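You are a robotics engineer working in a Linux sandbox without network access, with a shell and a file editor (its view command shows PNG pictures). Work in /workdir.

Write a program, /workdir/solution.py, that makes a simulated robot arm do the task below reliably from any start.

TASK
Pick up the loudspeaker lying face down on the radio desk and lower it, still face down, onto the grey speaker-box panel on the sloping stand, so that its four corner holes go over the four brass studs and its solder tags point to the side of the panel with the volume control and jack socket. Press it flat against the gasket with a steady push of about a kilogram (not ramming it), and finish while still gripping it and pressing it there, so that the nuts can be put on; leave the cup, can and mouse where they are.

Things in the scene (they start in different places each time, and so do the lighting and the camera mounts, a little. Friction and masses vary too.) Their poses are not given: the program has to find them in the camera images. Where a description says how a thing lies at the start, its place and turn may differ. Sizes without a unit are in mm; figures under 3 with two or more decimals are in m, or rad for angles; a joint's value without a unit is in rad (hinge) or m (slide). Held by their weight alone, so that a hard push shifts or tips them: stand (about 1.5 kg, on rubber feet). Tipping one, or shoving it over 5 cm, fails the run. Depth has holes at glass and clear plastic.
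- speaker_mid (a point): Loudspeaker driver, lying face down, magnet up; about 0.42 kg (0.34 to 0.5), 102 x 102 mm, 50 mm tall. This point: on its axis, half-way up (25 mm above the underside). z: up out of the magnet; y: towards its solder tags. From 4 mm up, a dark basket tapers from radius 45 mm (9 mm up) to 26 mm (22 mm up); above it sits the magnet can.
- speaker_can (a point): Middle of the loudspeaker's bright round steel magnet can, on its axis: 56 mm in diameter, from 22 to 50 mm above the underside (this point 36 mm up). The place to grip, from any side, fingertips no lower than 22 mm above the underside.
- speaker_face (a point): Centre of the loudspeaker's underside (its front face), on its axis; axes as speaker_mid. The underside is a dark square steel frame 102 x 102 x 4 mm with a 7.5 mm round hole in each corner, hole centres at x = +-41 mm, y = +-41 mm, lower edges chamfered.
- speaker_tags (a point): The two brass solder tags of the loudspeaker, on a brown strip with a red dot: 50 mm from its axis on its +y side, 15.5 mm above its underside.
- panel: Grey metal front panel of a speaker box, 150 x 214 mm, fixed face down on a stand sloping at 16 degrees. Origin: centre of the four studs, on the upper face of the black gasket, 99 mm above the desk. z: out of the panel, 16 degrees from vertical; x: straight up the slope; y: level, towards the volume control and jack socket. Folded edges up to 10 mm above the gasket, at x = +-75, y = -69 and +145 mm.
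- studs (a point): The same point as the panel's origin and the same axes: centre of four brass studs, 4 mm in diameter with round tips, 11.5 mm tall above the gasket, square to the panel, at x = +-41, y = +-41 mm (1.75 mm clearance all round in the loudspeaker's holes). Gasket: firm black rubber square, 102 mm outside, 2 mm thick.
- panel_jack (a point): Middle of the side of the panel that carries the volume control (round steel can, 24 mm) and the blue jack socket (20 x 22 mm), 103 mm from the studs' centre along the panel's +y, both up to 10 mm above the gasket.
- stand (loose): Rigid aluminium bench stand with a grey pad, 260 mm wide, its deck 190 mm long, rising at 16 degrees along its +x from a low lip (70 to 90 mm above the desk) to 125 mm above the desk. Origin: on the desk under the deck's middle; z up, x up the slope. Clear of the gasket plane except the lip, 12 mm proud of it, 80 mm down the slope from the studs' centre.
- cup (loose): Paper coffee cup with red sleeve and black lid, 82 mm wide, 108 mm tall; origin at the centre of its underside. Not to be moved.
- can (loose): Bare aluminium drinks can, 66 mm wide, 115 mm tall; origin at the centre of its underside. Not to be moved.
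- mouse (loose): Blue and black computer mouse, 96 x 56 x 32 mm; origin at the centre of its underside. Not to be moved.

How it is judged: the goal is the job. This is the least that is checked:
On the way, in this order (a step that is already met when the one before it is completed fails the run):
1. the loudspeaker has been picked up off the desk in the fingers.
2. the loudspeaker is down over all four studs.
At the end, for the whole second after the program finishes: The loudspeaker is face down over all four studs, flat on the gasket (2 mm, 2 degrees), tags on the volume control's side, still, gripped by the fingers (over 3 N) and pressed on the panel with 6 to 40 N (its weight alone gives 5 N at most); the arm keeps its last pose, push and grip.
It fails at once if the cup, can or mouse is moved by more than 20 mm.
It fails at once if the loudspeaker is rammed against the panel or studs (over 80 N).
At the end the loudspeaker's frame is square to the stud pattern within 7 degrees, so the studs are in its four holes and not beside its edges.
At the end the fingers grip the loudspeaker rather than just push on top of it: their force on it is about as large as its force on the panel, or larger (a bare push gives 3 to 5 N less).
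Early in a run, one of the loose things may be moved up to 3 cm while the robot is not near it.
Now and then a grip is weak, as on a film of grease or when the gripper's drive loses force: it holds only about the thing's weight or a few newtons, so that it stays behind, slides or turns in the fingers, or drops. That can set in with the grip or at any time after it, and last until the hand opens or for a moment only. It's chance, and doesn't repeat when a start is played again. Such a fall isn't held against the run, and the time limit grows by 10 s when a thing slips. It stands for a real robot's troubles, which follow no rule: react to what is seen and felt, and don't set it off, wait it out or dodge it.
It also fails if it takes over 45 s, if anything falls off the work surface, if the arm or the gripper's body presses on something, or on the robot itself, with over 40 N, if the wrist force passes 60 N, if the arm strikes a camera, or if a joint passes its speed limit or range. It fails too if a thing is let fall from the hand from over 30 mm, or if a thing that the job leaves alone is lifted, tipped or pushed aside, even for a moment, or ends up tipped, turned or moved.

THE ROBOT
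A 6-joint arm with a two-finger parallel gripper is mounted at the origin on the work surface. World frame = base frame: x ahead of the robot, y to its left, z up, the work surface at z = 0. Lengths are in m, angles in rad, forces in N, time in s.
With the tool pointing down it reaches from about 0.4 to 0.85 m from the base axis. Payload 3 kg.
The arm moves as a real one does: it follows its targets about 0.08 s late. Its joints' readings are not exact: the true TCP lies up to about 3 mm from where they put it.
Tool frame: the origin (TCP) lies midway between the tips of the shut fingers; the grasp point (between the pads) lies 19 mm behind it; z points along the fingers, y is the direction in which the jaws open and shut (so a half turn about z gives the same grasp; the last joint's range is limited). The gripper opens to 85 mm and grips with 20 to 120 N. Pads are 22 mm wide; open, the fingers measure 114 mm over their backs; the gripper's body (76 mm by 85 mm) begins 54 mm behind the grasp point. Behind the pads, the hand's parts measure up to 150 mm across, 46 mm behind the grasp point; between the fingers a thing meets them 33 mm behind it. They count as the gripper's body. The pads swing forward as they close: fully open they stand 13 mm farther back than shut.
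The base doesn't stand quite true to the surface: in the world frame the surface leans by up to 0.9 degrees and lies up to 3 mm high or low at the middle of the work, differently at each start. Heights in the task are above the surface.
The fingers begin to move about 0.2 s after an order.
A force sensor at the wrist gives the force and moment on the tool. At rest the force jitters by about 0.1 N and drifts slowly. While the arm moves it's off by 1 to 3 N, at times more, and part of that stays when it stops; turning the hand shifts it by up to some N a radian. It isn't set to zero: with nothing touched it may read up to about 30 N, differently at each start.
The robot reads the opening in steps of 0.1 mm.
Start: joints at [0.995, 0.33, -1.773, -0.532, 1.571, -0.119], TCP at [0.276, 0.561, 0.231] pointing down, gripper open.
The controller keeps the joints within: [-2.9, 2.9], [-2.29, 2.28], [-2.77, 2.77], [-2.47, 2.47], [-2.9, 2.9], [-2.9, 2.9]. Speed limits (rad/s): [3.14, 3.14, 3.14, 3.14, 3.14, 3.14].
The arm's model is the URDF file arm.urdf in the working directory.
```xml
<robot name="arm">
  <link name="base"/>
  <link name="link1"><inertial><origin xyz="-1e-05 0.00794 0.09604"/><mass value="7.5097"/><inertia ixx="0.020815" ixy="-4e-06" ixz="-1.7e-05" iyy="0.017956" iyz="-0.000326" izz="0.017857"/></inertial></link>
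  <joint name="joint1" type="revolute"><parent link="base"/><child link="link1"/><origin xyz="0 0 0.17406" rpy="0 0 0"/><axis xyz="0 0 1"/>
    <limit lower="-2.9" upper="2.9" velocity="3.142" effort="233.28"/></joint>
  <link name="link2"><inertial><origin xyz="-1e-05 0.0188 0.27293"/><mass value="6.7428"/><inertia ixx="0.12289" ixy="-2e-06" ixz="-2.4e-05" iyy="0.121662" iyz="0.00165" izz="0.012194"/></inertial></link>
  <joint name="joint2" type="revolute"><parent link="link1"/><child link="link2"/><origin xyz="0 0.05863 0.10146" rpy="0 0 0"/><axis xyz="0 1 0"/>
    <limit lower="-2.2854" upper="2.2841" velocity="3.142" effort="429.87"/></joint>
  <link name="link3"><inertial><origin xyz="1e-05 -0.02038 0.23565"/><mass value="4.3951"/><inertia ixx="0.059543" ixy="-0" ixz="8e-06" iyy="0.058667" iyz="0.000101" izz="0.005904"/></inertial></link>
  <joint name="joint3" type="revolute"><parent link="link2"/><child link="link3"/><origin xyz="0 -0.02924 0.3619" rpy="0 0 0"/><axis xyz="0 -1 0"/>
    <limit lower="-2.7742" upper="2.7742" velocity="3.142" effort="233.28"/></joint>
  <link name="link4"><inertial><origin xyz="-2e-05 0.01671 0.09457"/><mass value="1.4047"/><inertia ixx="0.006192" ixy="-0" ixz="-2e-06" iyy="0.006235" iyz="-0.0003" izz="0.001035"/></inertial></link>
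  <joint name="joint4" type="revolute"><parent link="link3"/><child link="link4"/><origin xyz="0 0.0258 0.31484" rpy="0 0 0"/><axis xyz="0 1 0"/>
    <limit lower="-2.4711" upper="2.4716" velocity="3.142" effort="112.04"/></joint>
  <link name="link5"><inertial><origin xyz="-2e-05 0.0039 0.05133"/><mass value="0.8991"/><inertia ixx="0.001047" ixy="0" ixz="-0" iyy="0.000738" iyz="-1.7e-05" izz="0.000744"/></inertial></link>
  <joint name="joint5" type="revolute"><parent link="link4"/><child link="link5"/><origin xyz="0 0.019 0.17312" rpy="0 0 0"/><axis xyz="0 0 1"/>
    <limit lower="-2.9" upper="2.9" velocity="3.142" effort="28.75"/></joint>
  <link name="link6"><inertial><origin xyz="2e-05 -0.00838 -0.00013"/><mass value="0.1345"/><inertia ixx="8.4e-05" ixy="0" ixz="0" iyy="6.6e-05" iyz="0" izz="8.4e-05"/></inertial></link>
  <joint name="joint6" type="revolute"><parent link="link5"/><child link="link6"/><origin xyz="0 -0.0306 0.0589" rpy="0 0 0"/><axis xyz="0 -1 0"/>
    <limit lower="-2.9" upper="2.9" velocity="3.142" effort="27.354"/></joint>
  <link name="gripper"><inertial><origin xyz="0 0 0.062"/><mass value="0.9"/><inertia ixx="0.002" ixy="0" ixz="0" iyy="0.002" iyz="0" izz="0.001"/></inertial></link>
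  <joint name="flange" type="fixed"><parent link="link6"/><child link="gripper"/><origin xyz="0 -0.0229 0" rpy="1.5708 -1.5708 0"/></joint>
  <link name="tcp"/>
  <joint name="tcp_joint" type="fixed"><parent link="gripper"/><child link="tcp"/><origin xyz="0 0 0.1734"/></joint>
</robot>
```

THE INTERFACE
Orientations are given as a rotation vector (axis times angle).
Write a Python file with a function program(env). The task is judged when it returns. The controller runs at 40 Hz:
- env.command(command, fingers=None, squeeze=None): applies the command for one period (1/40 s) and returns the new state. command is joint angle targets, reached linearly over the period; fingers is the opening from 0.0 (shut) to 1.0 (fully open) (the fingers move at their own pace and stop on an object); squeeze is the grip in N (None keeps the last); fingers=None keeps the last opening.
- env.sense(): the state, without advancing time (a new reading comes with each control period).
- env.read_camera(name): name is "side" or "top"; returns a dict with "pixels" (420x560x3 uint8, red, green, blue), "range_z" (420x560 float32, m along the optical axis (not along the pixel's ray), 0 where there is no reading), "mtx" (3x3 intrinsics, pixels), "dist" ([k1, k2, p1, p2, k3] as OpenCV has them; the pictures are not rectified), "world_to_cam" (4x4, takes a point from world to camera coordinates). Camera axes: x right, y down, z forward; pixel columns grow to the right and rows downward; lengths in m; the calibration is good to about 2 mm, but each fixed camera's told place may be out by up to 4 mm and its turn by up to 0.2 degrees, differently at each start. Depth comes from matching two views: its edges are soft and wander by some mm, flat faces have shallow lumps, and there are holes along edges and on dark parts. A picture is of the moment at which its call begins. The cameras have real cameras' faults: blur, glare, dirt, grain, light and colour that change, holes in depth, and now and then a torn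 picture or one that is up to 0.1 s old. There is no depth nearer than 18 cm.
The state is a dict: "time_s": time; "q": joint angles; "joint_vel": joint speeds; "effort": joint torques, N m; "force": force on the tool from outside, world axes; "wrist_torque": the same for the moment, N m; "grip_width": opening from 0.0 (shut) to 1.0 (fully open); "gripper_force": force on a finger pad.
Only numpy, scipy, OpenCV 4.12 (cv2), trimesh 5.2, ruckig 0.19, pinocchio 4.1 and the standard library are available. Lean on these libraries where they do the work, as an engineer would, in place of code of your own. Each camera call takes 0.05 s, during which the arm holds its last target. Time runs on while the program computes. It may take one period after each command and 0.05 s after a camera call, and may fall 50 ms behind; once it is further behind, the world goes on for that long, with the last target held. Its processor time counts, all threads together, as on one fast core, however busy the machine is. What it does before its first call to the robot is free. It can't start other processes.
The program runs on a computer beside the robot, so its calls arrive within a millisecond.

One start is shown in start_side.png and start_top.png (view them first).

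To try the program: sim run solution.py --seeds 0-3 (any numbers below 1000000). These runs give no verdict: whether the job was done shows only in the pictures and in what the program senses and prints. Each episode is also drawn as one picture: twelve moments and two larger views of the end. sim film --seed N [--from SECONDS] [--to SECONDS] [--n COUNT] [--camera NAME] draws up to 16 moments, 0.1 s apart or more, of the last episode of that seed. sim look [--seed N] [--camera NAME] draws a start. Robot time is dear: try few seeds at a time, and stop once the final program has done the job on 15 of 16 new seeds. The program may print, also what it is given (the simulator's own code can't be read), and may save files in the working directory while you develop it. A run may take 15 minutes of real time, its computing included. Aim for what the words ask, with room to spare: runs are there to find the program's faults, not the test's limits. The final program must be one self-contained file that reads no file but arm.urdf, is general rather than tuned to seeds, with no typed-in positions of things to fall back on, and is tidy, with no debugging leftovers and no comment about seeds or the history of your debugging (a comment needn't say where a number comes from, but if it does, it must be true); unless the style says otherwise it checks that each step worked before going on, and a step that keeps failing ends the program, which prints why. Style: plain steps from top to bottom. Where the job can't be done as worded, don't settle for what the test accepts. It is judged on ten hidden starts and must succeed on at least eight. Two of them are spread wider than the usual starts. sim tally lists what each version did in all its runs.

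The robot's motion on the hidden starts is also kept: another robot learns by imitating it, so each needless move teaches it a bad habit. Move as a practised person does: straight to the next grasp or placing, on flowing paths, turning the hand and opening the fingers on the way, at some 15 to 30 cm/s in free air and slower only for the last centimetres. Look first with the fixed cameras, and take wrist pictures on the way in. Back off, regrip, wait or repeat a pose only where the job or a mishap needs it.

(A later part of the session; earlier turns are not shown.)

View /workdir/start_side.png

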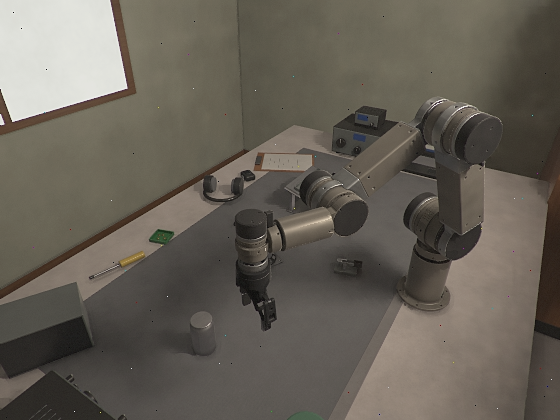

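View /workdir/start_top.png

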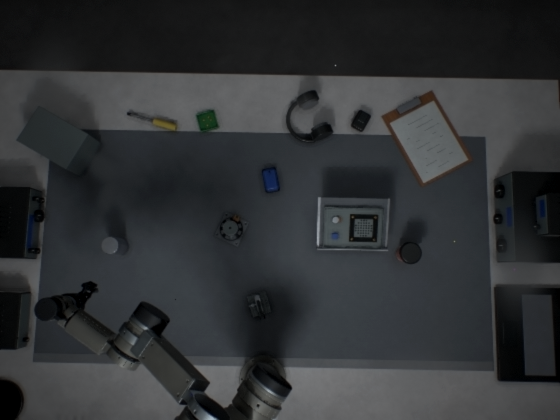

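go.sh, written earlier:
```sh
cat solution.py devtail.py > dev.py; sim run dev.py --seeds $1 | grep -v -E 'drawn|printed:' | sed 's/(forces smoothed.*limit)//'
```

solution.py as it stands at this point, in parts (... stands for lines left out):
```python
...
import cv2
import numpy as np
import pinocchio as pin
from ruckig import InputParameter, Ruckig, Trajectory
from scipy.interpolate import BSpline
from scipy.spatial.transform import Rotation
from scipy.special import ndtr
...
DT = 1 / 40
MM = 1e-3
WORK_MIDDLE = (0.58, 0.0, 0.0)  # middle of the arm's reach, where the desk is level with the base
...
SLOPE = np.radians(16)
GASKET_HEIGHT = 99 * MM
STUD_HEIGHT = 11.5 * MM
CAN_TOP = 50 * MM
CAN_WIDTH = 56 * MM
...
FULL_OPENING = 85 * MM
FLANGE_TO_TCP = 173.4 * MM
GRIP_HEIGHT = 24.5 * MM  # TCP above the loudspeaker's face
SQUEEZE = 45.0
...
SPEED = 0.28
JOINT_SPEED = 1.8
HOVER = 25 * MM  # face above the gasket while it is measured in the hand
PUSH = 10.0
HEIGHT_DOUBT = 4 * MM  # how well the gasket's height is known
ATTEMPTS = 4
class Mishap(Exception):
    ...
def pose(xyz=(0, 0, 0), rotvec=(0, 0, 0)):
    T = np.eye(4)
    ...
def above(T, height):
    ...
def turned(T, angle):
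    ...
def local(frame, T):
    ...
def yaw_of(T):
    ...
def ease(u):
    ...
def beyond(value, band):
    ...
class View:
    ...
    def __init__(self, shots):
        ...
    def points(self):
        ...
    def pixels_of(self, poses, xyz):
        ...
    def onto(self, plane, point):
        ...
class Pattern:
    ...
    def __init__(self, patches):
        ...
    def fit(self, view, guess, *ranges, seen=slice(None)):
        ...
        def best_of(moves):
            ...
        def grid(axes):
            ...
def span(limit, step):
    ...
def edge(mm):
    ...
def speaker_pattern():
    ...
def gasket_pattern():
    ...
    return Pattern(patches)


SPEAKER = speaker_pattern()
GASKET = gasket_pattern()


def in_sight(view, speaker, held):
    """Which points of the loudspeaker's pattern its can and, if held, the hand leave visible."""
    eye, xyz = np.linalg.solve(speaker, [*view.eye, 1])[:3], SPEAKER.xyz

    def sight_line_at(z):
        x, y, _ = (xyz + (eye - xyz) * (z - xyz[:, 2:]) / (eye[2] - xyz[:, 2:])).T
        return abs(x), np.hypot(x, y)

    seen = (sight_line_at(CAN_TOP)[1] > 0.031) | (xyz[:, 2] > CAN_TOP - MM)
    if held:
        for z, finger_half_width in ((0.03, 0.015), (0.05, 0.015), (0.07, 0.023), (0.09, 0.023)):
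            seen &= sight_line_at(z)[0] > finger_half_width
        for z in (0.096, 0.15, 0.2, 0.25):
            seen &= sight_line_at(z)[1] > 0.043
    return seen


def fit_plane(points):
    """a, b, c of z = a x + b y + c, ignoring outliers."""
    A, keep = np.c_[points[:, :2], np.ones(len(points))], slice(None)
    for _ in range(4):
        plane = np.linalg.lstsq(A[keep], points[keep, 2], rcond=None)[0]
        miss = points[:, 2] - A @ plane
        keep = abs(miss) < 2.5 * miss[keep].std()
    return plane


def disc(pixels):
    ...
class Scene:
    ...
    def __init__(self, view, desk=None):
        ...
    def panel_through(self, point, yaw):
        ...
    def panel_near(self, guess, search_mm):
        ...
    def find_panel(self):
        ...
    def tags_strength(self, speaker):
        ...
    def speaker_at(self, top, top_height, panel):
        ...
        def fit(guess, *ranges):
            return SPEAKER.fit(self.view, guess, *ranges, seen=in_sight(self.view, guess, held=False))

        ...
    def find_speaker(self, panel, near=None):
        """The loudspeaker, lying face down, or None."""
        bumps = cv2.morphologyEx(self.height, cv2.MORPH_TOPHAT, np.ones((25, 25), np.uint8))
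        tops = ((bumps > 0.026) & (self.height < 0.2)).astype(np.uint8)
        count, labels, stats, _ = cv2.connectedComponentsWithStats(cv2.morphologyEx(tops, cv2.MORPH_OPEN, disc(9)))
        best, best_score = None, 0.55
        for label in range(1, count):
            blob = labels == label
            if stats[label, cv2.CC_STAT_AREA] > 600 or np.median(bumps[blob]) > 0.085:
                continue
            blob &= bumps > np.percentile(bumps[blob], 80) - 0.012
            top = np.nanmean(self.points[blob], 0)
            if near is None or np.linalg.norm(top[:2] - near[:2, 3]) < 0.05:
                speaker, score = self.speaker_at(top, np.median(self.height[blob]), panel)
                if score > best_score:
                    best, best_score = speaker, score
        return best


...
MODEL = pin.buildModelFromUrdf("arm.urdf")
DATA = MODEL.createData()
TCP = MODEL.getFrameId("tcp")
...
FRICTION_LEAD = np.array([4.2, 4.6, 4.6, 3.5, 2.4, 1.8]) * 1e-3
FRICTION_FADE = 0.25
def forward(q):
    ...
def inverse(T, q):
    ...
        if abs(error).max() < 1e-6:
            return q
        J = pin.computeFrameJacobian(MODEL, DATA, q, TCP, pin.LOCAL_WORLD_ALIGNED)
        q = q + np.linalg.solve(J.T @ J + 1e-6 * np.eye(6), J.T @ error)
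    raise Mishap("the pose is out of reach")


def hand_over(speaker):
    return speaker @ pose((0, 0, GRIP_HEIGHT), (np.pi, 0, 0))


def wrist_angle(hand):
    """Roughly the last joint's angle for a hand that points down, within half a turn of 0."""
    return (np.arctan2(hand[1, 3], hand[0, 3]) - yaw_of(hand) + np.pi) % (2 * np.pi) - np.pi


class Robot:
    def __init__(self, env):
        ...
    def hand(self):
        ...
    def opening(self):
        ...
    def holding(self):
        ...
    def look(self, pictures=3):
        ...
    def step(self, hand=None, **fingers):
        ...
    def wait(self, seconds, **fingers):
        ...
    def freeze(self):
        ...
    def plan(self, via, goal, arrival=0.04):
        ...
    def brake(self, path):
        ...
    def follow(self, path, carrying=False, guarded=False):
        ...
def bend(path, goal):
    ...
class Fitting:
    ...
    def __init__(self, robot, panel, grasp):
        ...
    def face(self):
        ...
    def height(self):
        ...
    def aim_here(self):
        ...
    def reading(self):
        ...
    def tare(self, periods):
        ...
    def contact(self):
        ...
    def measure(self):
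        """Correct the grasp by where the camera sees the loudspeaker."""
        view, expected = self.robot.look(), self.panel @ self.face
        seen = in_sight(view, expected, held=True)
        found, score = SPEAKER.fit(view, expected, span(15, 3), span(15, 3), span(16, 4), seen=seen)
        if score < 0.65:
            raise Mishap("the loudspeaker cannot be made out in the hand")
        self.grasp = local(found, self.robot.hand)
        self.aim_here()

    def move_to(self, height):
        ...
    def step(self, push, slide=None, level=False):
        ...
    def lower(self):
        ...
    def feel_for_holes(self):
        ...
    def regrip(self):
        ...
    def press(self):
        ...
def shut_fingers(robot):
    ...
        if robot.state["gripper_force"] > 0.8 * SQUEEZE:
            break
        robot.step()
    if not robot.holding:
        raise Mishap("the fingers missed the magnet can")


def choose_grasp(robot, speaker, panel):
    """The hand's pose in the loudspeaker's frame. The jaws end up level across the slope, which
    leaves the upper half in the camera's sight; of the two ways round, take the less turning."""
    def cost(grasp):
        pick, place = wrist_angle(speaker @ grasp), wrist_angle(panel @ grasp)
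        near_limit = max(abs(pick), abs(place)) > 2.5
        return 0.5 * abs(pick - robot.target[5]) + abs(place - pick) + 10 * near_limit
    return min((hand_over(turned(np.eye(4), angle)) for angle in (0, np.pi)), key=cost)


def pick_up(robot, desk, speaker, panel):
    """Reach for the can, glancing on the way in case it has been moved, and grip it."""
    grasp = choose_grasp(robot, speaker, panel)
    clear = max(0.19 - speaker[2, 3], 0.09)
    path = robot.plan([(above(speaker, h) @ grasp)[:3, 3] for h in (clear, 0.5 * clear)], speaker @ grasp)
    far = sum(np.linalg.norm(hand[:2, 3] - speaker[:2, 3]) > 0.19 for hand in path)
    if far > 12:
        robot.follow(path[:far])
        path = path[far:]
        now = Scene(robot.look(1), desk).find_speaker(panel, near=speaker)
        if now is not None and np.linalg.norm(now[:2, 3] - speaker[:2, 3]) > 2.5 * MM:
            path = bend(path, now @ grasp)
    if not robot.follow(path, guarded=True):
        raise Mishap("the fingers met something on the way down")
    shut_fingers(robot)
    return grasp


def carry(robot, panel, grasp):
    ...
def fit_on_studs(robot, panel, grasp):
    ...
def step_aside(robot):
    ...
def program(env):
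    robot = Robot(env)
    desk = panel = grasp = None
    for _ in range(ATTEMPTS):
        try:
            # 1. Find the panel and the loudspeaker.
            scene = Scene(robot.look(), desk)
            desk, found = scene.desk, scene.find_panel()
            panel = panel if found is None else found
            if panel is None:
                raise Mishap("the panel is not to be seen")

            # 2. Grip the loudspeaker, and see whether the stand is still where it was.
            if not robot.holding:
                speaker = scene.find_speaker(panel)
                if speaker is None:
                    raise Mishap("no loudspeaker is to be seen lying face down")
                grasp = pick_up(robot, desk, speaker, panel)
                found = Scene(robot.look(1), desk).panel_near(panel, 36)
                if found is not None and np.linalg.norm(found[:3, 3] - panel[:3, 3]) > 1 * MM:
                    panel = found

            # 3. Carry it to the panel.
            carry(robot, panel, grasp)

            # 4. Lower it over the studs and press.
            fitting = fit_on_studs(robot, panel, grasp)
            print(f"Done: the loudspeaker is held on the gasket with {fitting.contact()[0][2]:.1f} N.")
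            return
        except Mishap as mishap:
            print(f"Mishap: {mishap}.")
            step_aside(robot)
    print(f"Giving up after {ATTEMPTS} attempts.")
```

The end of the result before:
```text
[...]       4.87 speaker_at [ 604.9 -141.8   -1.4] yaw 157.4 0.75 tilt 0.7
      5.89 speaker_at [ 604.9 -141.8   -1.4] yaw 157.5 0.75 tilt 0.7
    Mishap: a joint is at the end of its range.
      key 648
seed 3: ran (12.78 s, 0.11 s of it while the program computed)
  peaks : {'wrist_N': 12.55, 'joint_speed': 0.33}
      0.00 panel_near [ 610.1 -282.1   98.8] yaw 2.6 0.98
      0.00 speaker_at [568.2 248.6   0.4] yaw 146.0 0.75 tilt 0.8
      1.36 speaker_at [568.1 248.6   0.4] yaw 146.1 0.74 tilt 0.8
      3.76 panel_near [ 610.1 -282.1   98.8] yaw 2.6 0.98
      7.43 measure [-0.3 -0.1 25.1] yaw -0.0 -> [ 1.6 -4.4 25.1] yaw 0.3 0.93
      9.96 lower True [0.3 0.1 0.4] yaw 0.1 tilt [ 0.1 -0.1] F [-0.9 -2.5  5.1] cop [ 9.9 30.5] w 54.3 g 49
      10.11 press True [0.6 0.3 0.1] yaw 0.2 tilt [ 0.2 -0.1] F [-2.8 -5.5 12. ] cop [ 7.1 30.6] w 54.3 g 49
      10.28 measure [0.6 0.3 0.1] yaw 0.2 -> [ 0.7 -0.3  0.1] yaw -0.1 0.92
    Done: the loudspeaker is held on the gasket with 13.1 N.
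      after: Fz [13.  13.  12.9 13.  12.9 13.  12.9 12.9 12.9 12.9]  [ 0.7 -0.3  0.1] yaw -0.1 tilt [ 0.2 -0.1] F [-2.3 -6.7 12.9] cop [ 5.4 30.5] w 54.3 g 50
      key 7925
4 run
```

```bash
cd /workdir; python - <<'E'
s=open('solution.py').read()
s=s.replace("""    return (np.arctan2(hand[1, 3], hand[0, 3]) - yaw_of(hand) + np.pi) % (2 * np.pi) - np.pi
""","""    first_joint = np.arctan2(hand[1, 3], hand[0, 3]) - 0.12  # the hand is offset from the arm's plane
    return (first_joint - yaw_of(hand)) % (2 * np.pi) - np.pi
""")
a=s.index("def choose_grasp");b=s.index("def pick_up")
s=s[:a]+'''def choose_grasp(robot, speaker, panel):
    """The hand's pose in the loudspeaker's frame. The jaws should end up level across the slope,
    which leaves the upper half in the camera's sight, with little turning of the last joint."""
    options = []
    for way_round in (0, np.pi):
        for skew in np.radians(span(30, 10)):
            grasp = pose((0, 0, GRIP_HEIGHT), (0, 0, way_round + skew)) @ pose(rotvec=(np.pi, 0, 0))
            pick, place = wrist_angle(speaker @ grasp), wrist_angle(panel @ grasp)
            turning = 0.5 * abs(pick - robot.target[5]) + abs(place - pick)
            options.append((turning + 4 * abs(skew) + 100 * (max(abs(pick), abs(place)) > 2.7), grasp))
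    return min(options, key=lambda option: option[0])[1]


'''+s[b:]
a=s.index("def hand_over");b=s.index("def wrist_angle");s=s[:a]+s[b:]
a=s.index("def in_sight");b=s.index("def fit_plane")
s=s[:a]+'''def in_sight(view, speaker, grasp=None):
    """Which points of the loudspeaker's pattern its can and the hand, if there, leave visible."""
    eye, xyz = np.linalg.solve(speaker, [*view.eye, 1])[:3], SPEAKER.xyz

    def sight_lines_at(z):
        return (xyz + (eye - xyz) * (z - xyz[:, 2:]) / (eye[2] - xyz[:, 2:]))[:, :2]

    seen = (np.linalg.norm(sight_lines_at(CAN_TOP), axis=1) > 0.031) | (xyz[:, 2] > CAN_TOP - MM)
    if grasp is not None:
        for z, finger_half_width in ((0.03, 0.015), (0.05, 0.015), (0.07, 0.023), (0.09, 0.023)):
            seen &= abs(sight_lines_at(z) @ grasp[:2, 0]) > finger_half_width
        for z in (0.096, 0.15, 0.2, 0.25):
            seen &= np.linalg.norm(sight_lines_at(z), axis=1) > 0.043
    return seen


'''+s[b:]
s=s.replace("guess, held=False)","guess)").replace("expected, held=True)","expected, self.grasp)")
s=s.replace("""    for _ in range(ATTEMPTS):
        try:
""","""    for attempt in range(ATTEMPTS):
        try:
            if attempt:
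                step_aside(robot)

""").replace("""            print(f"Mishap: {mishap}.")
            step_aside(robot)
""","""            print(f"Mishap: {mishap}.")
""")
s=s.replace("if stats[label, cv2.CC_STAT_AREA] > 600 or","if not 90 < stats[label, cv2.CC_STAT_AREA] < 600 or")
open('solution.py','w').write(s)
E
cat > tr.py <<'E'
from solution import *
import pickle,sys
np.set_printoptions(precision=1,suppress=True,linewidth=220,floatmode='fixed')
d=pickle.load(open('data/k%s.pkl'%sys.argv[1],'rb'));t0,t1,n=float(sys.argv[2]),float(sys.argv[3]),int(sys.argv[4])
prev=None
for i,(tag,s,q,f) in enumerate(d['L']):
    H=forward(s['q']);v=0 if prev is None else np.linalg.norm(H[:3,3]-prev[0])/(s['time_s']-prev[1]);prev=H[:3,3],s['time_s']
    if not t0<=s['time_s']<=t1 or i%n: continue
    o='%.2f %-14s v %3.0f w %.1f g %.0f'%(s['time_s'],tag[-14:],v*1e3,s['grip_width']*85,s['gripper_force'])
    if f is None: print(o,H[:3,3]*1e3,s['force'],s['q'][5].round(2));continue
    pan,g,z,xyz,rv=f;face=local(pan,H@np.linalg.inv(g));F,M=(np.r_[s['force'],s['wrist_torque']]-z).reshape(2,3)@pan[:3,:3];M=M+np.cross((0,0,.198),F)
    print(o,xyz*1e3,face[:3,3]*1e3,rv*1e3,pin.log3(face[:3,:3])*1e3,'F',F,'M',M*100)
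E
python tr.py 7925 0.9 4.2 2;python tr.py 7925 6.6 11 2; sh go.sh 0-2,4
```

```text
0.93 pick_up/follow v 276 w 85.0 g 0 [347.9 482.6 224.2] [ 7.7 -0.3  0.4] -0.19
0.98 pick_up/follow v 271 w 85.0 g 0 [357.1 472.7 223.0] [8.2 0.2 0.1] -0.17
1.03 pick_up/follow v 268 w 85.0 g 0 [366.3 462.9 221.7] [ 7.5  0.4 -0.6] -0.14
1.08 pick_up/follow v 266 w 85.0 g 0 [375.3 453.2 220.2] [ 8.1 -0.8 -0.8] -0.11
1.13 pick_up/follow v 260 w 85.0 g 0 [384.1 443.7 218.7] [ 7.9  0.3 -0.2] -0.07
1.18 pick_up/follow v 258 w 85.0 g 0 [392.8 434.3 217.0] [ 8.1 -0.7 -0.4] -0.03
1.23 pick_up/follow v 251 w 85.0 g 0 [401.4 425.1 215.6] [ 7.3 -0.0  1.2] 0.02
1.28 pick_up/follow v 248 w 85.0 g 0 [409.9 416.1 214.1] [ 8.2 -0.4 -0.1] 0.06
1.33 pick_up/follow v 245 w 85.0 g 0 [418.3 407.2 212.8] [ 7.9 -0.6  0.9] 0.11
1.43 pick_up/follow v 203 w 85.0 g 0 [432.8 391.8 210.4] [ 9.4 -1.3  0.6] 0.2
1.48 pick_up/follow v 135 w 85.0 g 0 [437.0 387.3 209.4] [ 7.0  1.1 -0.0] 0.23
1.53 pick_up/follow v 205 w 85.0 g 0 [443.6 380.5 207.9] [ 7.1 -0.7  0.4] 0.27
1.58 pick_up/follow v 231 w 85.0 g 0 [451.2 372.5 205.9] [ 6.9 -0.5  1.2] 0.32
1.63 pick_up/follow v 240 w 85.0 g 0 [459.3 364.0 203.4] [ 7.3 -0.8  0.8] 0.37
1.68 pick_up/follow v 242 w 85.0 g 0 [467.3 355.5 200.6] [ 8.9 -0.2  1.1] 0.42
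1.73 pick_up/follow v 245 w 85.0 g 0 [475.5 346.9 197.4] [ 9.2 -1.1  1.4] 0.48
1.78 pick_up/follow v 248 w 85.0 g 0 [483.6 338.2 193.8] [ 8.0 -0.3  0.2] 0.53
1.83 pick_up/follow v 253 w 85.0 g 0 [491.8 329.6 189.8] [ 7.8 -1.6  0.9] 0.58
1.88 pick_up/follow v 255 w 85.0 g 0 [499.8 321.0 185.2] [ 7.6 -1.2 -0.7] 0.62
1.93 pick_up/follow v 260 w 85.0 g 0 [507.6 312.2 179.8] [ 8.1 -1.5  0.6] 0.67
1.98 pick_up/follow v 265 w 85.0 g 0 [515.2 303.5 173.5] [ 8.5 -0.6  0.8] 0.71
2.03 pick_up/follow v 270 w 85.0 g 0 [522.6 294.9 166.3] [ 6.9 -0.2  1.1] 0.75
2.08 pick_up/follow v 274 w 85.0 g 0 [529.8 286.6 158.2] [ 7.2 -0.3  1.3] 0.79
2.13 pick_up/follow v 274 w 85.0 g 0 [536.9 278.8 149.5] [ 7.6 -1.2  1.3] 0.82
2.18 pick_up/follow v 278 w 85.0 g 0 [543.6 271.7 139.7] [ 8.0 -0.7  0.4] 0.85
2.23 pick_up/follow v 284 w 85.0 g 0 [549.6 265.1 128.8] [ 8.7 -1.9  1.3] 0.87
2.28 pick_up/follow v 279 w 85.0 g 0 [554.5 259.8 116.9] [ 8.8 -0.8  0.8] 0.88
2.33 pick_up/follow v 276 w 85.0 g 0 [558.6 255.7 104.3] [ 8.7 -0.3  0.4] 0.89
2.38 pick_up/follow v 259 w 85.0 g 0 [561.6 252.8  91.7] [ 7.9 -0.5  0.8] 0.89
2.43 pick_up/follow v 229 w 85.0 g 0 [563.5 251.0  80.2] [ 8.2 -1.2  0.6] 0.89
2.48 pick_up/follow v 197 w 85.0 g 0 [564.6 249.9  70.1] [ 7.8 -1.2 -0.5] 0.89
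2.53 pick_up/follow v 164 w 85.0 g 0 [565.1 249.3  61.5] [ 7.7 -0.8  0.4] 0.89
2.58 pick_up/follow v 143 w 85.0 g 0 [565.2 248.9  54.1] [ 8.2 -0.6 -0.8] 0.89
2.63 pick_up/follow v 119 w 85.0 g 0 [565.1 248.7  47.8] [ 8.3 -0.4 -0.5] 0.89
2.68 pick_up/follow v 105 w 85.0 g 0 [565.1 248.7  42.4] [ 7.5 -0.7 -0.8] 0.89
2.73 pick_up/follow v  84 w 85.0 g 0 [565.7 248.8  38.0] [ 8.3 -0.4  0.2] 0.89
2.78 pick_up/follow v  74 w 85.0 g 0 [566.2 248.9  34.3] [ 8.0 -0.9  0.2] 0.89
2.83 pick_up/follow v  58 w 85.0 g 0 [566.5 249.0  31.3] [ 8.0 -0.5  0.4] 0.89
2.88 pick_up/follow v  44 w 85.0 g 0 [566.8 249.1  28.9] [ 7.8 -0.8  0.2] 0.89
2.93 pick_up/follow v  31 w 85.0 g 0 [567.0 249.1  27.3] [ 7.9 -0.6  0.0] 0.89
2.98 pick_up/follow v  20 w 85.0 g 0 [567.2 248.9  26.2] [ 8.0 -0.7 -0.0] 0.89
3.03 pick_up/follow v  11 w 85.0 g 0 [567.3 248.8  25.5] [ 8.0 -0.6 -0.0] 0.89
3.08 pick_up/follow v   6 w 85.0 g 0 [567.4 248.9  25.2] [ 7.8 -0.4  0.0] 0.89
3.13 p/shut_fingers v   3 w 85.0 g 0 [567.5 248.9  25.1] [ 7.9 -0.6  0.2] 0.89
3.18 p/shut_fingers v   2 w 85.0 g 0 [567.5 248.9  25.0] [ 8.2 -0.6  0.2] 0.89
3.23 p/shut_fingers v   2 w 85.0 g 0 [567.5 248.9  24.9] [ 8.0 -0.7  0.2] 0.89
3.28 p/shut_fingers v   2 w 85.0 g 0 [567.5 248.9  24.9] [ 8.0 -0.6  0.3] 0.89
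3.33 p/shut_fingers v   3 w 83.7 g 0 [567.5 248.9  24.9] [ 8.0 -0.7  0.2] 0.89
3.38 p/shut_fingers v   2 w 80.3 g 0 [567.5 248.9  24.9] [ 8.0 -0.6  0.2] 0.89
3.43 p/shut_fingers v   1 w 76.8 g 0 [567.5 248.9  24.9] [ 8.0 -0.6  0.2] 0.89
3.48 p/shut_fingers v   7 w 73.2 g 0 [567.5 248.8  24.9] [ 8.1 -0.6  0.2] 0.89
3.53 p/shut_fingers v   1 w 69.7 g 0 [567.6 248.7  24.9] [ 8.1 -0.7  0.2] 0.89
3.58 p/shut_fingers v   1 w 66.2 g 0 [567.6 248.7  25.0] [ 8.0 -0.6  0.2] 0.89
3.63 p/shut_fingers v   8 w 62.7 g 0 [567.7 248.7  25.0] [ 8.3 -0.3 -0.0] 0.89
3.68 p/shut_fingers v   1 w 59.2 g 0 [567.9 248.8  25.1] [ 7.7 -0.9  0.4] 0.89
3.73 p/shut_fingers v   7 w 55.8 g 2 [568.0 248.5  25.2] [ 5.6 -1.9  2.6] 0.89
3.83 carry/follow   v   2 w 54.4 g 45 [568.3 248.6  25.5] [ 5.2 -1.3 11.8] 0.89
3.88 carry/follow   v   1 w 54.4 g 45 [568.3 248.6  25.5] [ 5.2 -1.1 11.8] 0.89
3.93 carry/follow   v   2 w 54.4 g 46 [568.3 248.5  25.5] [ 6.7 -0.6  7.2] 0.89
3.98 carry/follow   v  25 w 54.3 g 48 [568.5 248.6  26.4] [ 8.3 -0.5 -3.8] 0.89
4.03 carry/follow   v  56 w 54.3 g 48 [568.4 248.6  28.7] [ 7.9 -0.7 -5.0] 0.89
4.08 carry/follow   v 112 w 54.3 g 48 [568.5 248.6  33.6] [ 7.4 -0.3 -4.9] 0.89
4.13 carry/follow   v 166 w 54.3 g 48 [569.0 248.8  41.2] [ 8.4 -0.5 -5.1] 0.89
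4.18 carry/follow   v 206 w 54.3 g 48 [569.3 248.7  51.0] [ 8.5  0.4 -5.3] 0.89
6.63 carry/follow   v 255 w 54.3 g 48 [ 580.8 -258.4  193.5] [ 8.0 -0.8 -2.1] 2.52
6.68 carry/follow   v 216 w 54.3 g 48 [ 581.9 -268.0  187.9] [ 7.1 -1.1 -3.3] 2.51
6.73 carry/follow   v 178 w 54.3 g 48 [ 583.5 -274.8  181.5] [ 7.6 -1.4 -3.5] 2.5
6.78 carry/follow   v 148 w 54.3 g 48 [ 585.4 -279.1  175.4] [ 8.2 -1.3 -3.8] 2.5
6.83 carry/follow   v 130 w 54.3 g 48 [ 587.1 -281.3  169.3] [ 7.1 -1.0 -4.1] 2.5
6.88 carry/follow   v 111 w 54.3 g 48 [ 588.6 -282.3  163.8] [ 7.7 -0.4 -4.5] 2.5
6.93 carry/follow   v  90 w 54.3 g 48 [ 590.0 -282.9  159.3] [ 7.6 -0.5 -4.2] 2.5
6.98 carry/follow   v  74 w 54.3 g 48 [ 591.5 -283.1  155.7] [ 8.0 -0.1 -3.9] 2.5
7.03 carry/follow   v  61 w 54.3 g 48 [ 592.5 -283.4  152.7] [ 7.7 -0.8 -3.9] 2.5
7.08 carry/follow   v  46 w 54.3 g 48 [ 593.4 -283.6  150.3] [ 7.8 -0.6 -3.8] 2.5
7.13 carry/follow   v  34 w 54.3 g 48 [ 594.1 -283.6  148.7] [ 8.0 -0.5 -4.5] 2.5
7.18 carry/follow   v  25 w 54.3 g 48 [ 594.6 -283.4  147.5] [ 7.7 -0.3 -3.9] 2.5
7.23 carry/follow   v  15 w 54.3 g 48 [ 595.1 -283.2  146.8] [ 8.0 -0.5 -3.8] 2.5
7.28 carry/follow   v   9 w 54.3 g 48 [ 595.3 -283.0  146.5] [ 7.8 -0.6 -3.6] 2.5
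7.33 _on_studs/tare v   3 w 54.3 g 48 [ 595.5 -283.0  146.3] [ 7.5 -0.3 -3.6] 2.5
7.38 _on_studs/tare v   1 w 54.3 g 48 [ 595.5 -283.0  146.2] [ 7.5 -0.5 -3.7] 2.5
7.43 _on_studs/tare v   2 w 54.3 g 48 [ 595.5 -283.0  146.2] [ 7.5 -0.4 -3.7] 2.5
7.63 move_to/follow v   1 w 54.3 g 48 [ 1.9 -4.2 25.0] [ 1.6 -4.4 25.0] [0.0 0.0 6.5] [-0.1  0.4  6.1] F [ 0.1 -0.1 -0.0] M [1.9 4.4 0.7]
7.68 move_to/follow v   0 w 54.3 g 48 [ 1.9 -4.2 25.0] [ 1.6 -4.3 25.0] [0.0 0.0 6.5] [-0.1  0.4  6.2] F [-0.0  0.0  0.2] M [-0.3 -1.7 -0.2]
7.73 move_to/follow v   4 w 54.3 g 48 [ 1.9 -4.2 25.0] [ 1.6 -4.3 24.9] [0.0 0.0 6.5] [-0.1  0.5  6.1] F [-0.5 -0.8  0.2] M [ 9.6 -3.7 -0.5]
7.78 move_to/follow v  15 w 54.3 g 48 [ 1.9 -4.2 25.0] [ 1.9 -4.0 24.5] [0.0 0.0 6.5] [-0.3 -0.2  7.0] F [-0.1 -0.2  0.2] M [ 4.0 -2.0  1.0]
7.83 move_to/follow v  18 w 54.3 g 48 [ 1.9 -4.2 25.0] [ 2.2 -3.6 23.8] [0.0 0.0 6.5] [-0.6 -0.9  8.1] F [ 0.1 -0.3  0.1] M [4.6 1.4 1.1]
7.88 move_to/follow v  28 w 54.3 g 48 [ 1.9 -4.2 25.0] [ 2.2 -3.1 22.7] [0.0 0.0 6.5] [-0.8 -1.5  6.5] F [ 0.5 -0.4  0.8] M [ 4.8  6.6 -2.4]
7.93 move_to/follow v  42 w 54.3 g 48 [ 1.9 -4.2 25.0] [ 1.7 -2.3 21.0] [0.0 0.0 6.5] [-0.3 -1.2  4.4] F [-0.0  0.2  0.5] M [-1.3  0.7  0.8]
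7.98 move_to/follow v  38 w 54.3 g 48 [ 1.9 -4.2 25.0] [ 1.1 -1.5 19.3] [0.0 0.0 6.5] [ 0.4 -0.8  2.6] F [-0.2  0.1  0.1] M [-1.6 -3.5  0.0]
8.03 move_to/follow v  30 w 54.3 g 48 [ 1.9 -4.2 25.0] [ 0.8 -0.8 17.8] [0.0 0.0 6.5] [ 0.7 -0.6  1.3] F [ 0.0 -0.1  0.2] M [ 2.8 -0.2 -0.8]
8.08 move_to/follow v  22 w 54.3 g 48 [ 1.9 -4.2 25.0] [ 0.5 -0.2 16.7] [0.0 0.0 6.5] [ 1.0 -0.6  0.7] F [0.1 0.1 0.0] M [-0.6  3.4  1.0]
8.13 move_to/follow v  14 w 54.3 g 48 [ 1.9 -4.2 25.0] [ 0.3  0.1 16.0] [0.0 0.0 6.5] [ 1.1 -0.5  0.5] F [-0.2 -0.1  0.1] M [ 3.8 -2.7  0.5]
8.18 move_to/follow v   8 w 54.3 g 48 [ 1.9 -4.2 25.0] [ 0.1  0.1 15.6] [0.0 0.0 6.5] [ 1.1 -0.5  0.1] F [-0.0 -0.4 -0.1] M [ 6.2 -1.1  1.0]
8.23 _studs/g/lower v   3 w 54.3 g 48 [ 0.0 -0.0 15.2] [ 0.2  0.1 15.6] [0.0 0.0 0.0] [ 0.9 -0.8  0.1] F [-0.2  0.0 -0.2] M [-0.5 -0.7 -0.6]
8.28 _studs/g/lower v   4 w 54.3 g 48 [ 0.0 -0.0 14.5] [ 0.3  0.1 15.6] [0.0 0.0 0.0] [ 0.7 -1.2  0.2] F [0.4 0.0 0.9] M [1.6 2.7 0.6]
8.33 _studs/g/lower v  16 w 54.3 g 48 [ 0.0 -0.0 13.8] [ 0.0  0.1 14.8] [0.0 0.0 0.0] [ 1.0 -0.8  0.2] F [ 0.2 -0.2  0.1] M [3.6 3.2 1.7]
8.38 _studs/g/lower v  20 w 54.3 g 48 [ 0.0 -0.0 13.1] [-0.2  0.3 13.9] [0.0 0.0 0.0] [ 1.4 -0.2  0.3] F [ 0.0 -0.2  0.4] M [5.7 0.8 1.0]
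8.43 _studs/g/lower v  19 w 54.3 g 48 [ 0.0 -0.0 12.4] [-0.4  0.7 13.0] [0.0 0.0 0.0] [ 1.9  0.1 -0.3] F [ 0.2 -0.2  0.2] M [4.6 4.4 1.6]
8.48 _studs/g/lower v  14 w 54.3 g 48 [ 0.0 -0.0 11.7] [-0.5  0.6 12.2] [0.0 0.0 0.0] [ 1.4  0.8 -0.4] F [-0.2  0.2 -0.2] M [-1.0 -2.2 -0.5]
8.53 _studs/g/lower v  12 w 54.3 g 48 [ 0.0 -0.0 11.0] [-0.3  0.2 11.8] [0.0 0.0 0.0] [ 0.4  0.6 -0.3] F [ 0.1  0.0 -0.0] M [ 0.4 -0.1 -0.4]
8.58 _studs/g/lower v  13 w 54.3 g 48 [ 0.0 -0.0 10.3] [-0.2 -0.1 11.2] [0.0 0.0 0.0] [ 0.1  0.1 -0.2] F [ 0.2  0.2 -0.1] M [-2.8  3.1  1.3]
8.63 _studs/g/lower v  14 w 54.3 g 48 [ 0.0 -0.0  9.6] [-0.1 -0.1 10.6] [0.0 0.0 0.0] [ 0.1 -0.0 -0.0] F [-0.3 -0.2 -0.1] M [-0.9 -4.1  0.2]
8.68 _studs/g/lower v  16 w 54.3 g 48 [ 0.0 -0.0  8.9] [0.0 0.1 9.9] [0.0 0.0 0.0] [ 0.2 -0.1  0.6] F [0.2 0.4 0.1] M [-7.1  2.4 -0.0]
8.73 _studs/g/lower v  13 w 54.3 g 48 [ 0.0 -0.0  8.2] [0.1 0.1 9.2] [0.0 0.0 0.0] [ 0.2 -0.2  0.5] F [-0.0  0.5 -0.1] M [-6.5  0.1 -0.3]
8.78 _studs/g/lower v  13 w 54.3 g 48 [ 0.0 -0.0  7.5] [ 0.1 -0.0  8.5] [0.0 0.0 0.0] [ 0.2 -0.3 -0.6] F [-0.1  0.4  0.1] M [-7.4 -1.1  1.0]
8.83 _studs/g/lower v  14 w 54.3 g 48 [ 0.0 -0.0  6.8] [ 0.0 -0.1  7.9] [0.0 0.0 0.0] [ 0.1 -0.3 -0.5] F [-0.1  0.3  0.3] M [-6.8 -2.6  0.7]
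8.88 _studs/g/lower v  15 w 54.3 g 48 [ 0.0 -0.0  6.1] [ 0.1 -0.0  7.1] [0.0 0.0 0.0] [ 0.2 -0.3 -0.2] F [-0.1 -0.0  0.0] M [ 1.3 -1.9 -0.1]
8.93 _studs/g/lower v  16 w 54.3 g 48 [ 0.0 -0.0  5.4] [0.2 0.2 6.4] [0.0 0.0 0.0] [ 0.4 -0.3  0.3] F [0.2 0.3 0.0] M [-4.7  4.5 -0.0]
8.98 _studs/g/lower v  13 w 54.3 g 48 [ 0.0 -0.0  4.7] [0.2 0.2 5.7] [0.0 0.0 0.0] [ 0.4 -0.4  0.5] F [ 0.4 -0.0 -0.1] M [-0.1  6.9  1.5]
9.03 _studs/g/lower v  15 w 54.3 g 48 [ 0.0 -0.0  4.0] [0.1 0.0 5.0] [0.0 0.0 0.0] [ 0.4 -0.4  0.5] F [ 0.2  0.3 -0.1] M [-8.5  3.8 -0.1]
9.08 _studs/g/lower v  12 w 54.3 g 48 [ 0.0 -0.0  3.4] [ 0.1 -0.1  4.4] [0.0 0.0 0.0] [ 0.2 -0.4 -0.1] F [ 0.4  0.8 -0.1] M [-12.0   4.1   1.3]
9.13 _studs/g/lower v  14 w 54.3 g 48 [ 0.0 -0.0  2.9] [-0.2 -0.4  3.8] [0.0 0.0 0.0] [-0.6  0.4 -0.9] F [-0.3 -0.6 -0.1] M [ 3.9 -1.5  1.8]
9.18 _studs/g/lower v  14 w 54.3 g 48 [ 0.0 -0.0  2.5] [-0.0 -0.1  3.2] [0.0 0.0 0.0] [-0.4  0.3 -0.3] F [0.1 0.2 0.0] M [-3.1  1.4  1.4]
9.23 _studs/g/lower v  10 w 54.3 g 48 [ 0.0 -0.0  2.1] [-0.0  0.0  2.7] [0.0 0.0 0.0] [-0.3  0.4  0.0] F [0.0 0.3 0.1] M [-3.0 -1.0  0.4]
9.28 _studs/g/lower v   8 w 54.3 g 48 [ 0.0 -0.0  1.7] [-0.0 -0.0  2.3] [0.0 0.0 0.0] [-0.4  0.3 -0.0] F [-0.1  0.1  0.2] M [-0.6 -2.4 -0.1]
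9.33 _studs/g/lower v   8 w 54.3 g 48 [ 0.0 -0.0  1.4] [-0.1 -0.1  1.9] [0.0 0.0 0.0] [-0.4  0.3 -0.0] F [-0.2 -0.0  0.3] M [ 0.8 -2.9  1.4]
9.38 _studs/g/lower v   6 w 54.3 g 48 [ 0.0 -0.0  1.1] [-0.1 -0.2  1.6] [0.0 0.0 0.0] [-0.4  0.3 -0.0] F [-0.3  0.0  0.1] M [-3.7 -6.1  0.5]
9.43 _studs/g/lower v   6 w 54.3 g 48 [ 0.0 -0.0  0.8] [-0.2 -0.2  1.2] [0.0 0.0 0.0] [-0.4  0.3 -0.0] F [-0.2  0.1  0.2] M [-4.7 -4.2  1.4]
9.48 _studs/g/lower v   8 w 54.3 g 48 [ 0.0 -0.0  0.6] [-0.2 -0.2  1.0] [0.0 0.0 0.0] [-0.4  0.4 -0.1] F [-0.2 -0.0  0.3] M [-0.2 -3.7  0.5]
9.53 _studs/g/lower v   4 w 54.3 g 48 [ 0.0 -0.0  0.3] [-0.2 -0.3  0.7] [0.0 0.0 0.0] [-0.3  0.3  0.0] F [-0.2  0.3  0.7] M [ 0.0 -2.5  2.2]
9.58 _studs/g/lower v   4 w 54.3 g 49 [ 0.0 -0.0  0.1] [-0.2 -0.3  0.5] [0.0 0.0 0.0] [-0.4  0.2  0.0] F [-1.3  0.5  2.7] M [13.2 -7.0  8.0]
9.63 _studs/g/lower v   3 w 54.3 g 49 [-0.1  0.0 -0.0] [-0.1 -0.4  0.4] [ 0.4 -0.1  0.3] [-0.7 -0.2  0.1] F [-2.5  1.5  6.3] M [32.0 -8.5 12.3]
9.68 _studs/g/lower v   3 w 54.3 g 49 [-0.2  0.1 -0.1] [-0.1 -0.4  0.3] [ 1.6 -0.1  0.8] [-0.6 -0.2  0.1] F [-2.5  1.1  9.4] M [46.3 -9.7 12.0]
9.73 _studs/g/lower v   2 w 54.3 g 49 [-0.3  0.1 -0.1] [-0.1 -0.4  0.3] [ 3.2 -0.1  1.3] [-0.6 -0.2  0.1] F [-2.5  1.1  9.3] M [44.8 -7.9  9.0]
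9.78 _studs/g/lower v   2 w 54.3 g 49 [-0.4  0.1 -0.1] [-0.1 -0.4  0.4] [ 4.7 -0.1  1.7] [-0.4 -0.5  0.0] F [-3.2 -0.4  8.6] M [33.5 -8.5 12.5]
9.83 _studs/g/lower v   1 w 54.3 g 49 [-0.5  0.1 -0.2] [-0.1 -0.4  0.4] [ 5.7 -0.1  2.3] [-0.1 -0.6 -0.1] F [-3.9 -1.5  8.4] M [ 35.7 -13.6  15.3]
9.88 _studs/g/lower v   1 w 54.3 g 49 [-0.7  0.0 -0.2] [-0.0 -0.3  0.4] [ 6.8 -0.1  3.0] [-0.1 -0.7 -0.0] F [-4.2 -2.4  8.5] M [31.6 -8.8 12.6]
9.93 _studs/g/lower v   6 w 54.3 g 49 [-0.9 -0.1 -0.3] [ 0.2 -0.1  0.4] [ 7.6 -0.1  3.4] [ 0.9 -1.5  0.6] F [-1.7 -3.3  6.5] M [23.1 -9.4  3.7]
9.98 _studs/g/press v   7 w 54.3 g 49 [-0.9 -0.2 -0.3] [0.4 0.2 0.3] [ 8.1 -0.1  3.4] [ 2.3 -2.0  2.2] F [-1.7 -3.4  6.8] M [27.2 -4.9  3.0]
10.03 _studs/g/press v   4 w 54.3 g 49 [-1.0 -0.4 -0.4] [0.5 0.3 0.2] [ 9.0 -0.1  3.4] [ 3.4 -1.6  3.5] F [-3.4 -3.4  9.9] M [31.7 -8.5  3.6]
10.08 _studs/g/press v   2 w 54.3 g 49 [-1.1 -0.5 -0.4] [0.5 0.3 0.1] [ 9.8 -0.1  3.5] [ 3.8 -1.5  3.9] F [-3.1 -5.0 11.5] M [37.8 -9.8  2.5]
10.13 n_studs/freeze v   1 w 54.3 g 50 [-1.2 -0.7 -0.4] [0.5 0.3 0.1] [10.4 -0.1  3.5] [ 3.9 -1.5  4.3] F [-2.4 -6.8 13.0] M [40.5 -9.1 -2.2]
10.18 _on_studs/wait v   1 w 54.3 g 50 [-1.2 -0.7 -0.4] [0.6 0.3 0.1] [10.4 -0.1  3.5] [ 3.9 -1.5  4.4] F [-2.3 -6.7 13.0] M [41.4 -7.4 -0.9]
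10.23 _on_studs/wait v   2 w 54.3 g 50 [-1.2 -0.7 -0.4] [0.5 0.3 0.1] [10.4 -0.1  3.5] [ 4.0 -1.4  4.3] F [-2.3 -6.8 12.9] M [41.4 -8.1 -3.9]
10.28 _on_studs/wait v   1 w 54.3 g 50 [-1.2 -0.7 -0.4] [0.6 0.3 0.1] [10.4 -0.1  3.5] [ 3.9 -1.5  4.3] F [-2.4 -6.7 13.1] M [39.8 -8.7 -3.9]
seed 0: ran (14.67 s, 0.12 s of it while the program computed)
  peaks : {'wrist_N': 18.79, 'joint_speed': 0.22}
      0.00 panel_near [500.4 210.9 100.8] yaw -13.8 0.98
      0.00 speaker_at [ 658.4 -129.1   -1.1] yaw -1.2 0.85 tilt 0.5
      2.62 speaker_at [ 658.2 -129.2   -1.1] yaw -1.0 0.84 tilt 0.5
      4.90 panel_near [500.4 210.6 100.8] yaw -13.8 0.97
      7.85 measure [ 0.6 -0.8 24.9] yaw -0.1 -> [11.7  0.7 24.9] yaw -0.2 0.91
      10.75 lower True [1.3 0.1 1.4] yaw -0.0 tilt [ 0.2 -0.2] F [0.5 0.2 7.7] cop [ -4.2 -32.9] w 54.6 g 49
      12.00 press True [ 0.5 -1.1  1.3] yaw -0.2 tilt [0.1 0.1] F [ 1.7 -0.  11.3] cop [ 2.7 30.8] w 54.6 g 49
      12.18 measure [ 0.6 -1.2  1.3] yaw -0.2 -> [ 0.6 -1.2  1.3] yaw -0.5 0.82
    Done: the loudspeaker is held on the gasket with 13.8 N.
      after: Fz [13.6 13.7 13.8 13.8 13.8 13.8 13.7 13.8 13.8 13.7]  [ 0.6 -1.2  1.3] yaw -0.5 tilt [0.1 0.1] F [-3.2  6.8 13.7] cop [ 9.  15.8] w 54.6 g 50
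      key 8696
seed 1: ran (14.51 s, 0.13 s of it while the program computed)
  peaks : {'wrist_N': 25.85, 'joint_speed': 0.45}
      0.00 panel_near [ 609.1 -175.8   98.1] yaw 13.0 0.98
      0.00 speaker_at [606.9 192.8   0.2] yaw -139.9 0.84 tilt 0.8
      1.58 speaker_at [607.  192.9   0.2] yaw -139.9 0.84 tilt 0.8
      3.91 panel_near [ 609.1 -175.8   98.1] yaw 13.0 0.98
      7.68 measure [-0.3 -0.  25. ] yaw 0.0 -> [-0.3  9.7 25. ] yaw -1.6 0.79
      10.68 lower True [1.3 0.5 1.6] yaw -0.5 tilt [-0.2 -0.2] F [-6.   1.8 19.4] cop [7.8 9.8] w 54.4 g 50
      11.83 press True [0.8 0.9 1.7] yaw -0.5 tilt [-0.1 -0. ] F [-2.1  0.3  8.8] cop [ 12.7 -31.3] w 54.4 g 49
      12.01 measure [0.9 1.  1.7] yaw -0.5 -> [1.1 0.7 1.7] yaw -0.7 0.72
    Done: the loudspeaker is held on the gasket with 9.8 N.
      after: Fz [9.9 9.8 9.9 9.8 9.9 9.9 9.9 9.9 9.9 9.9]  [1.1 0.7 1.7] yaw -0.7 tilt [-0.1 -0. ] F [-3.6 -4.7  9.9] cop [ 14.2 -27.2] w 54.4 g 49
      key 2549
seed 2: ran (14.02 s, 0.1 s of it while the program computed)
  peaks : {'wrist_N': 22.21, 'joint_speed': 0.49}
      0.00 panel_near [473.6  85.2  99.4] yaw -11.8 0.99
      0.00 speaker_at [ 604.8 -141.9   -1.4] yaw 157.6 0.75 tilt 0.7
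      2.60 speaker_at [ 605.  -141.9   -1.4] yaw 157.4 0.74 tilt 0.7
      4.88 panel_near [483.2 112.2  99.7] yaw -11.7 0.98
      8.40 measure [ 0.7 -0.1 25.2] yaw -0.0 -> [10.8 -1.  25.2] yaw -2.9 0.82
      10.97 lower True [0.9 0.3 2.6] yaw -0.4 tilt [ 0.4 -0.4] F [2.7 1.6 7.7] cop [-18.6 -16.9] w 54.4 g 49
      11.35 press True [0.3 0.2 2.6] yaw -0.4 tilt [ 0.5 -0.2] F [ 7.   2.3 11.2] cop [-9.6 -4.8] w 54.4 g 49
      11.53 measure [0.5 0.2 2.6] yaw -0.5 -> [-0.8 -1.3  2.5] yaw 2.8 0.80
    Done: the loudspeaker is held on the gasket with 13.2 N.
      after: Fz [13.2 13.2 13.1 13.1 13.1 13.2 13.1 13.1 13.1 13.1]  [-0.8 -1.3  2.5] yaw 2.8 tilt [ 0.5 -0.3] F [ 0.5 -0.3 13.1] cop [ -4.5 -10. ] w 54.4 g 50
      key 648
seed 4: ran (14.03 s, 0.11 s of it while the program computed)
  peaks : {'wrist_N': 17.31, 'joint_speed': 0.32}
      0.00 panel_near [535.3 176.5  98.9] yaw -12.2 0.98
      0.00 speaker_at [ 602.2 -104.7    0.1] yaw -92.8 0.83 tilt 0.7
      2.58 speaker_at [ 602.1 -104.7    0.1] yaw -92.9 0.83 tilt 0.7
      4.88 panel_near [535.3 176.4  98.9] yaw -12.3 0.99
      7.66 measure [ 1.  -0.1 25.4] yaw 0.0 -> [-4.7 -3.4 25.4] yaw -0.1 0.94
      10.83 lower True [ 0.6  0.  -0.2] yaw -0.0 tilt [ 0.2 -0.2] F [ 1.8  2.6 15.2] cop [ -2.5 -16.9] w 54.6 g 50
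      11.36 press True [ 0.5 -0.  -0.1] yaw -0.0 tilt [ 0.1 -0.3] F [3.9 1.6 9.2] cop [-5.6 19.2] w 54.6 g 49
      11.53 measure [ 0.8  0.  -0.2] yaw -0.0 -> [ 1.  -0.3 -0.2] yaw 1.1 0.89
    Done: the loudspeaker is held on the gasket with 18.9 N.
      after: Fz [19.  19.  19.  18.9 19.  19.1 19.1 19.  18.9 18.9]  [ 1.  -0.3 -0.1] yaw 1.1 tilt [ 0.1 -0.3] F [-5.9 -4.7 18.9] cop [3.8 3.2] w 54.6 g 50
      key 19668
4 run
```

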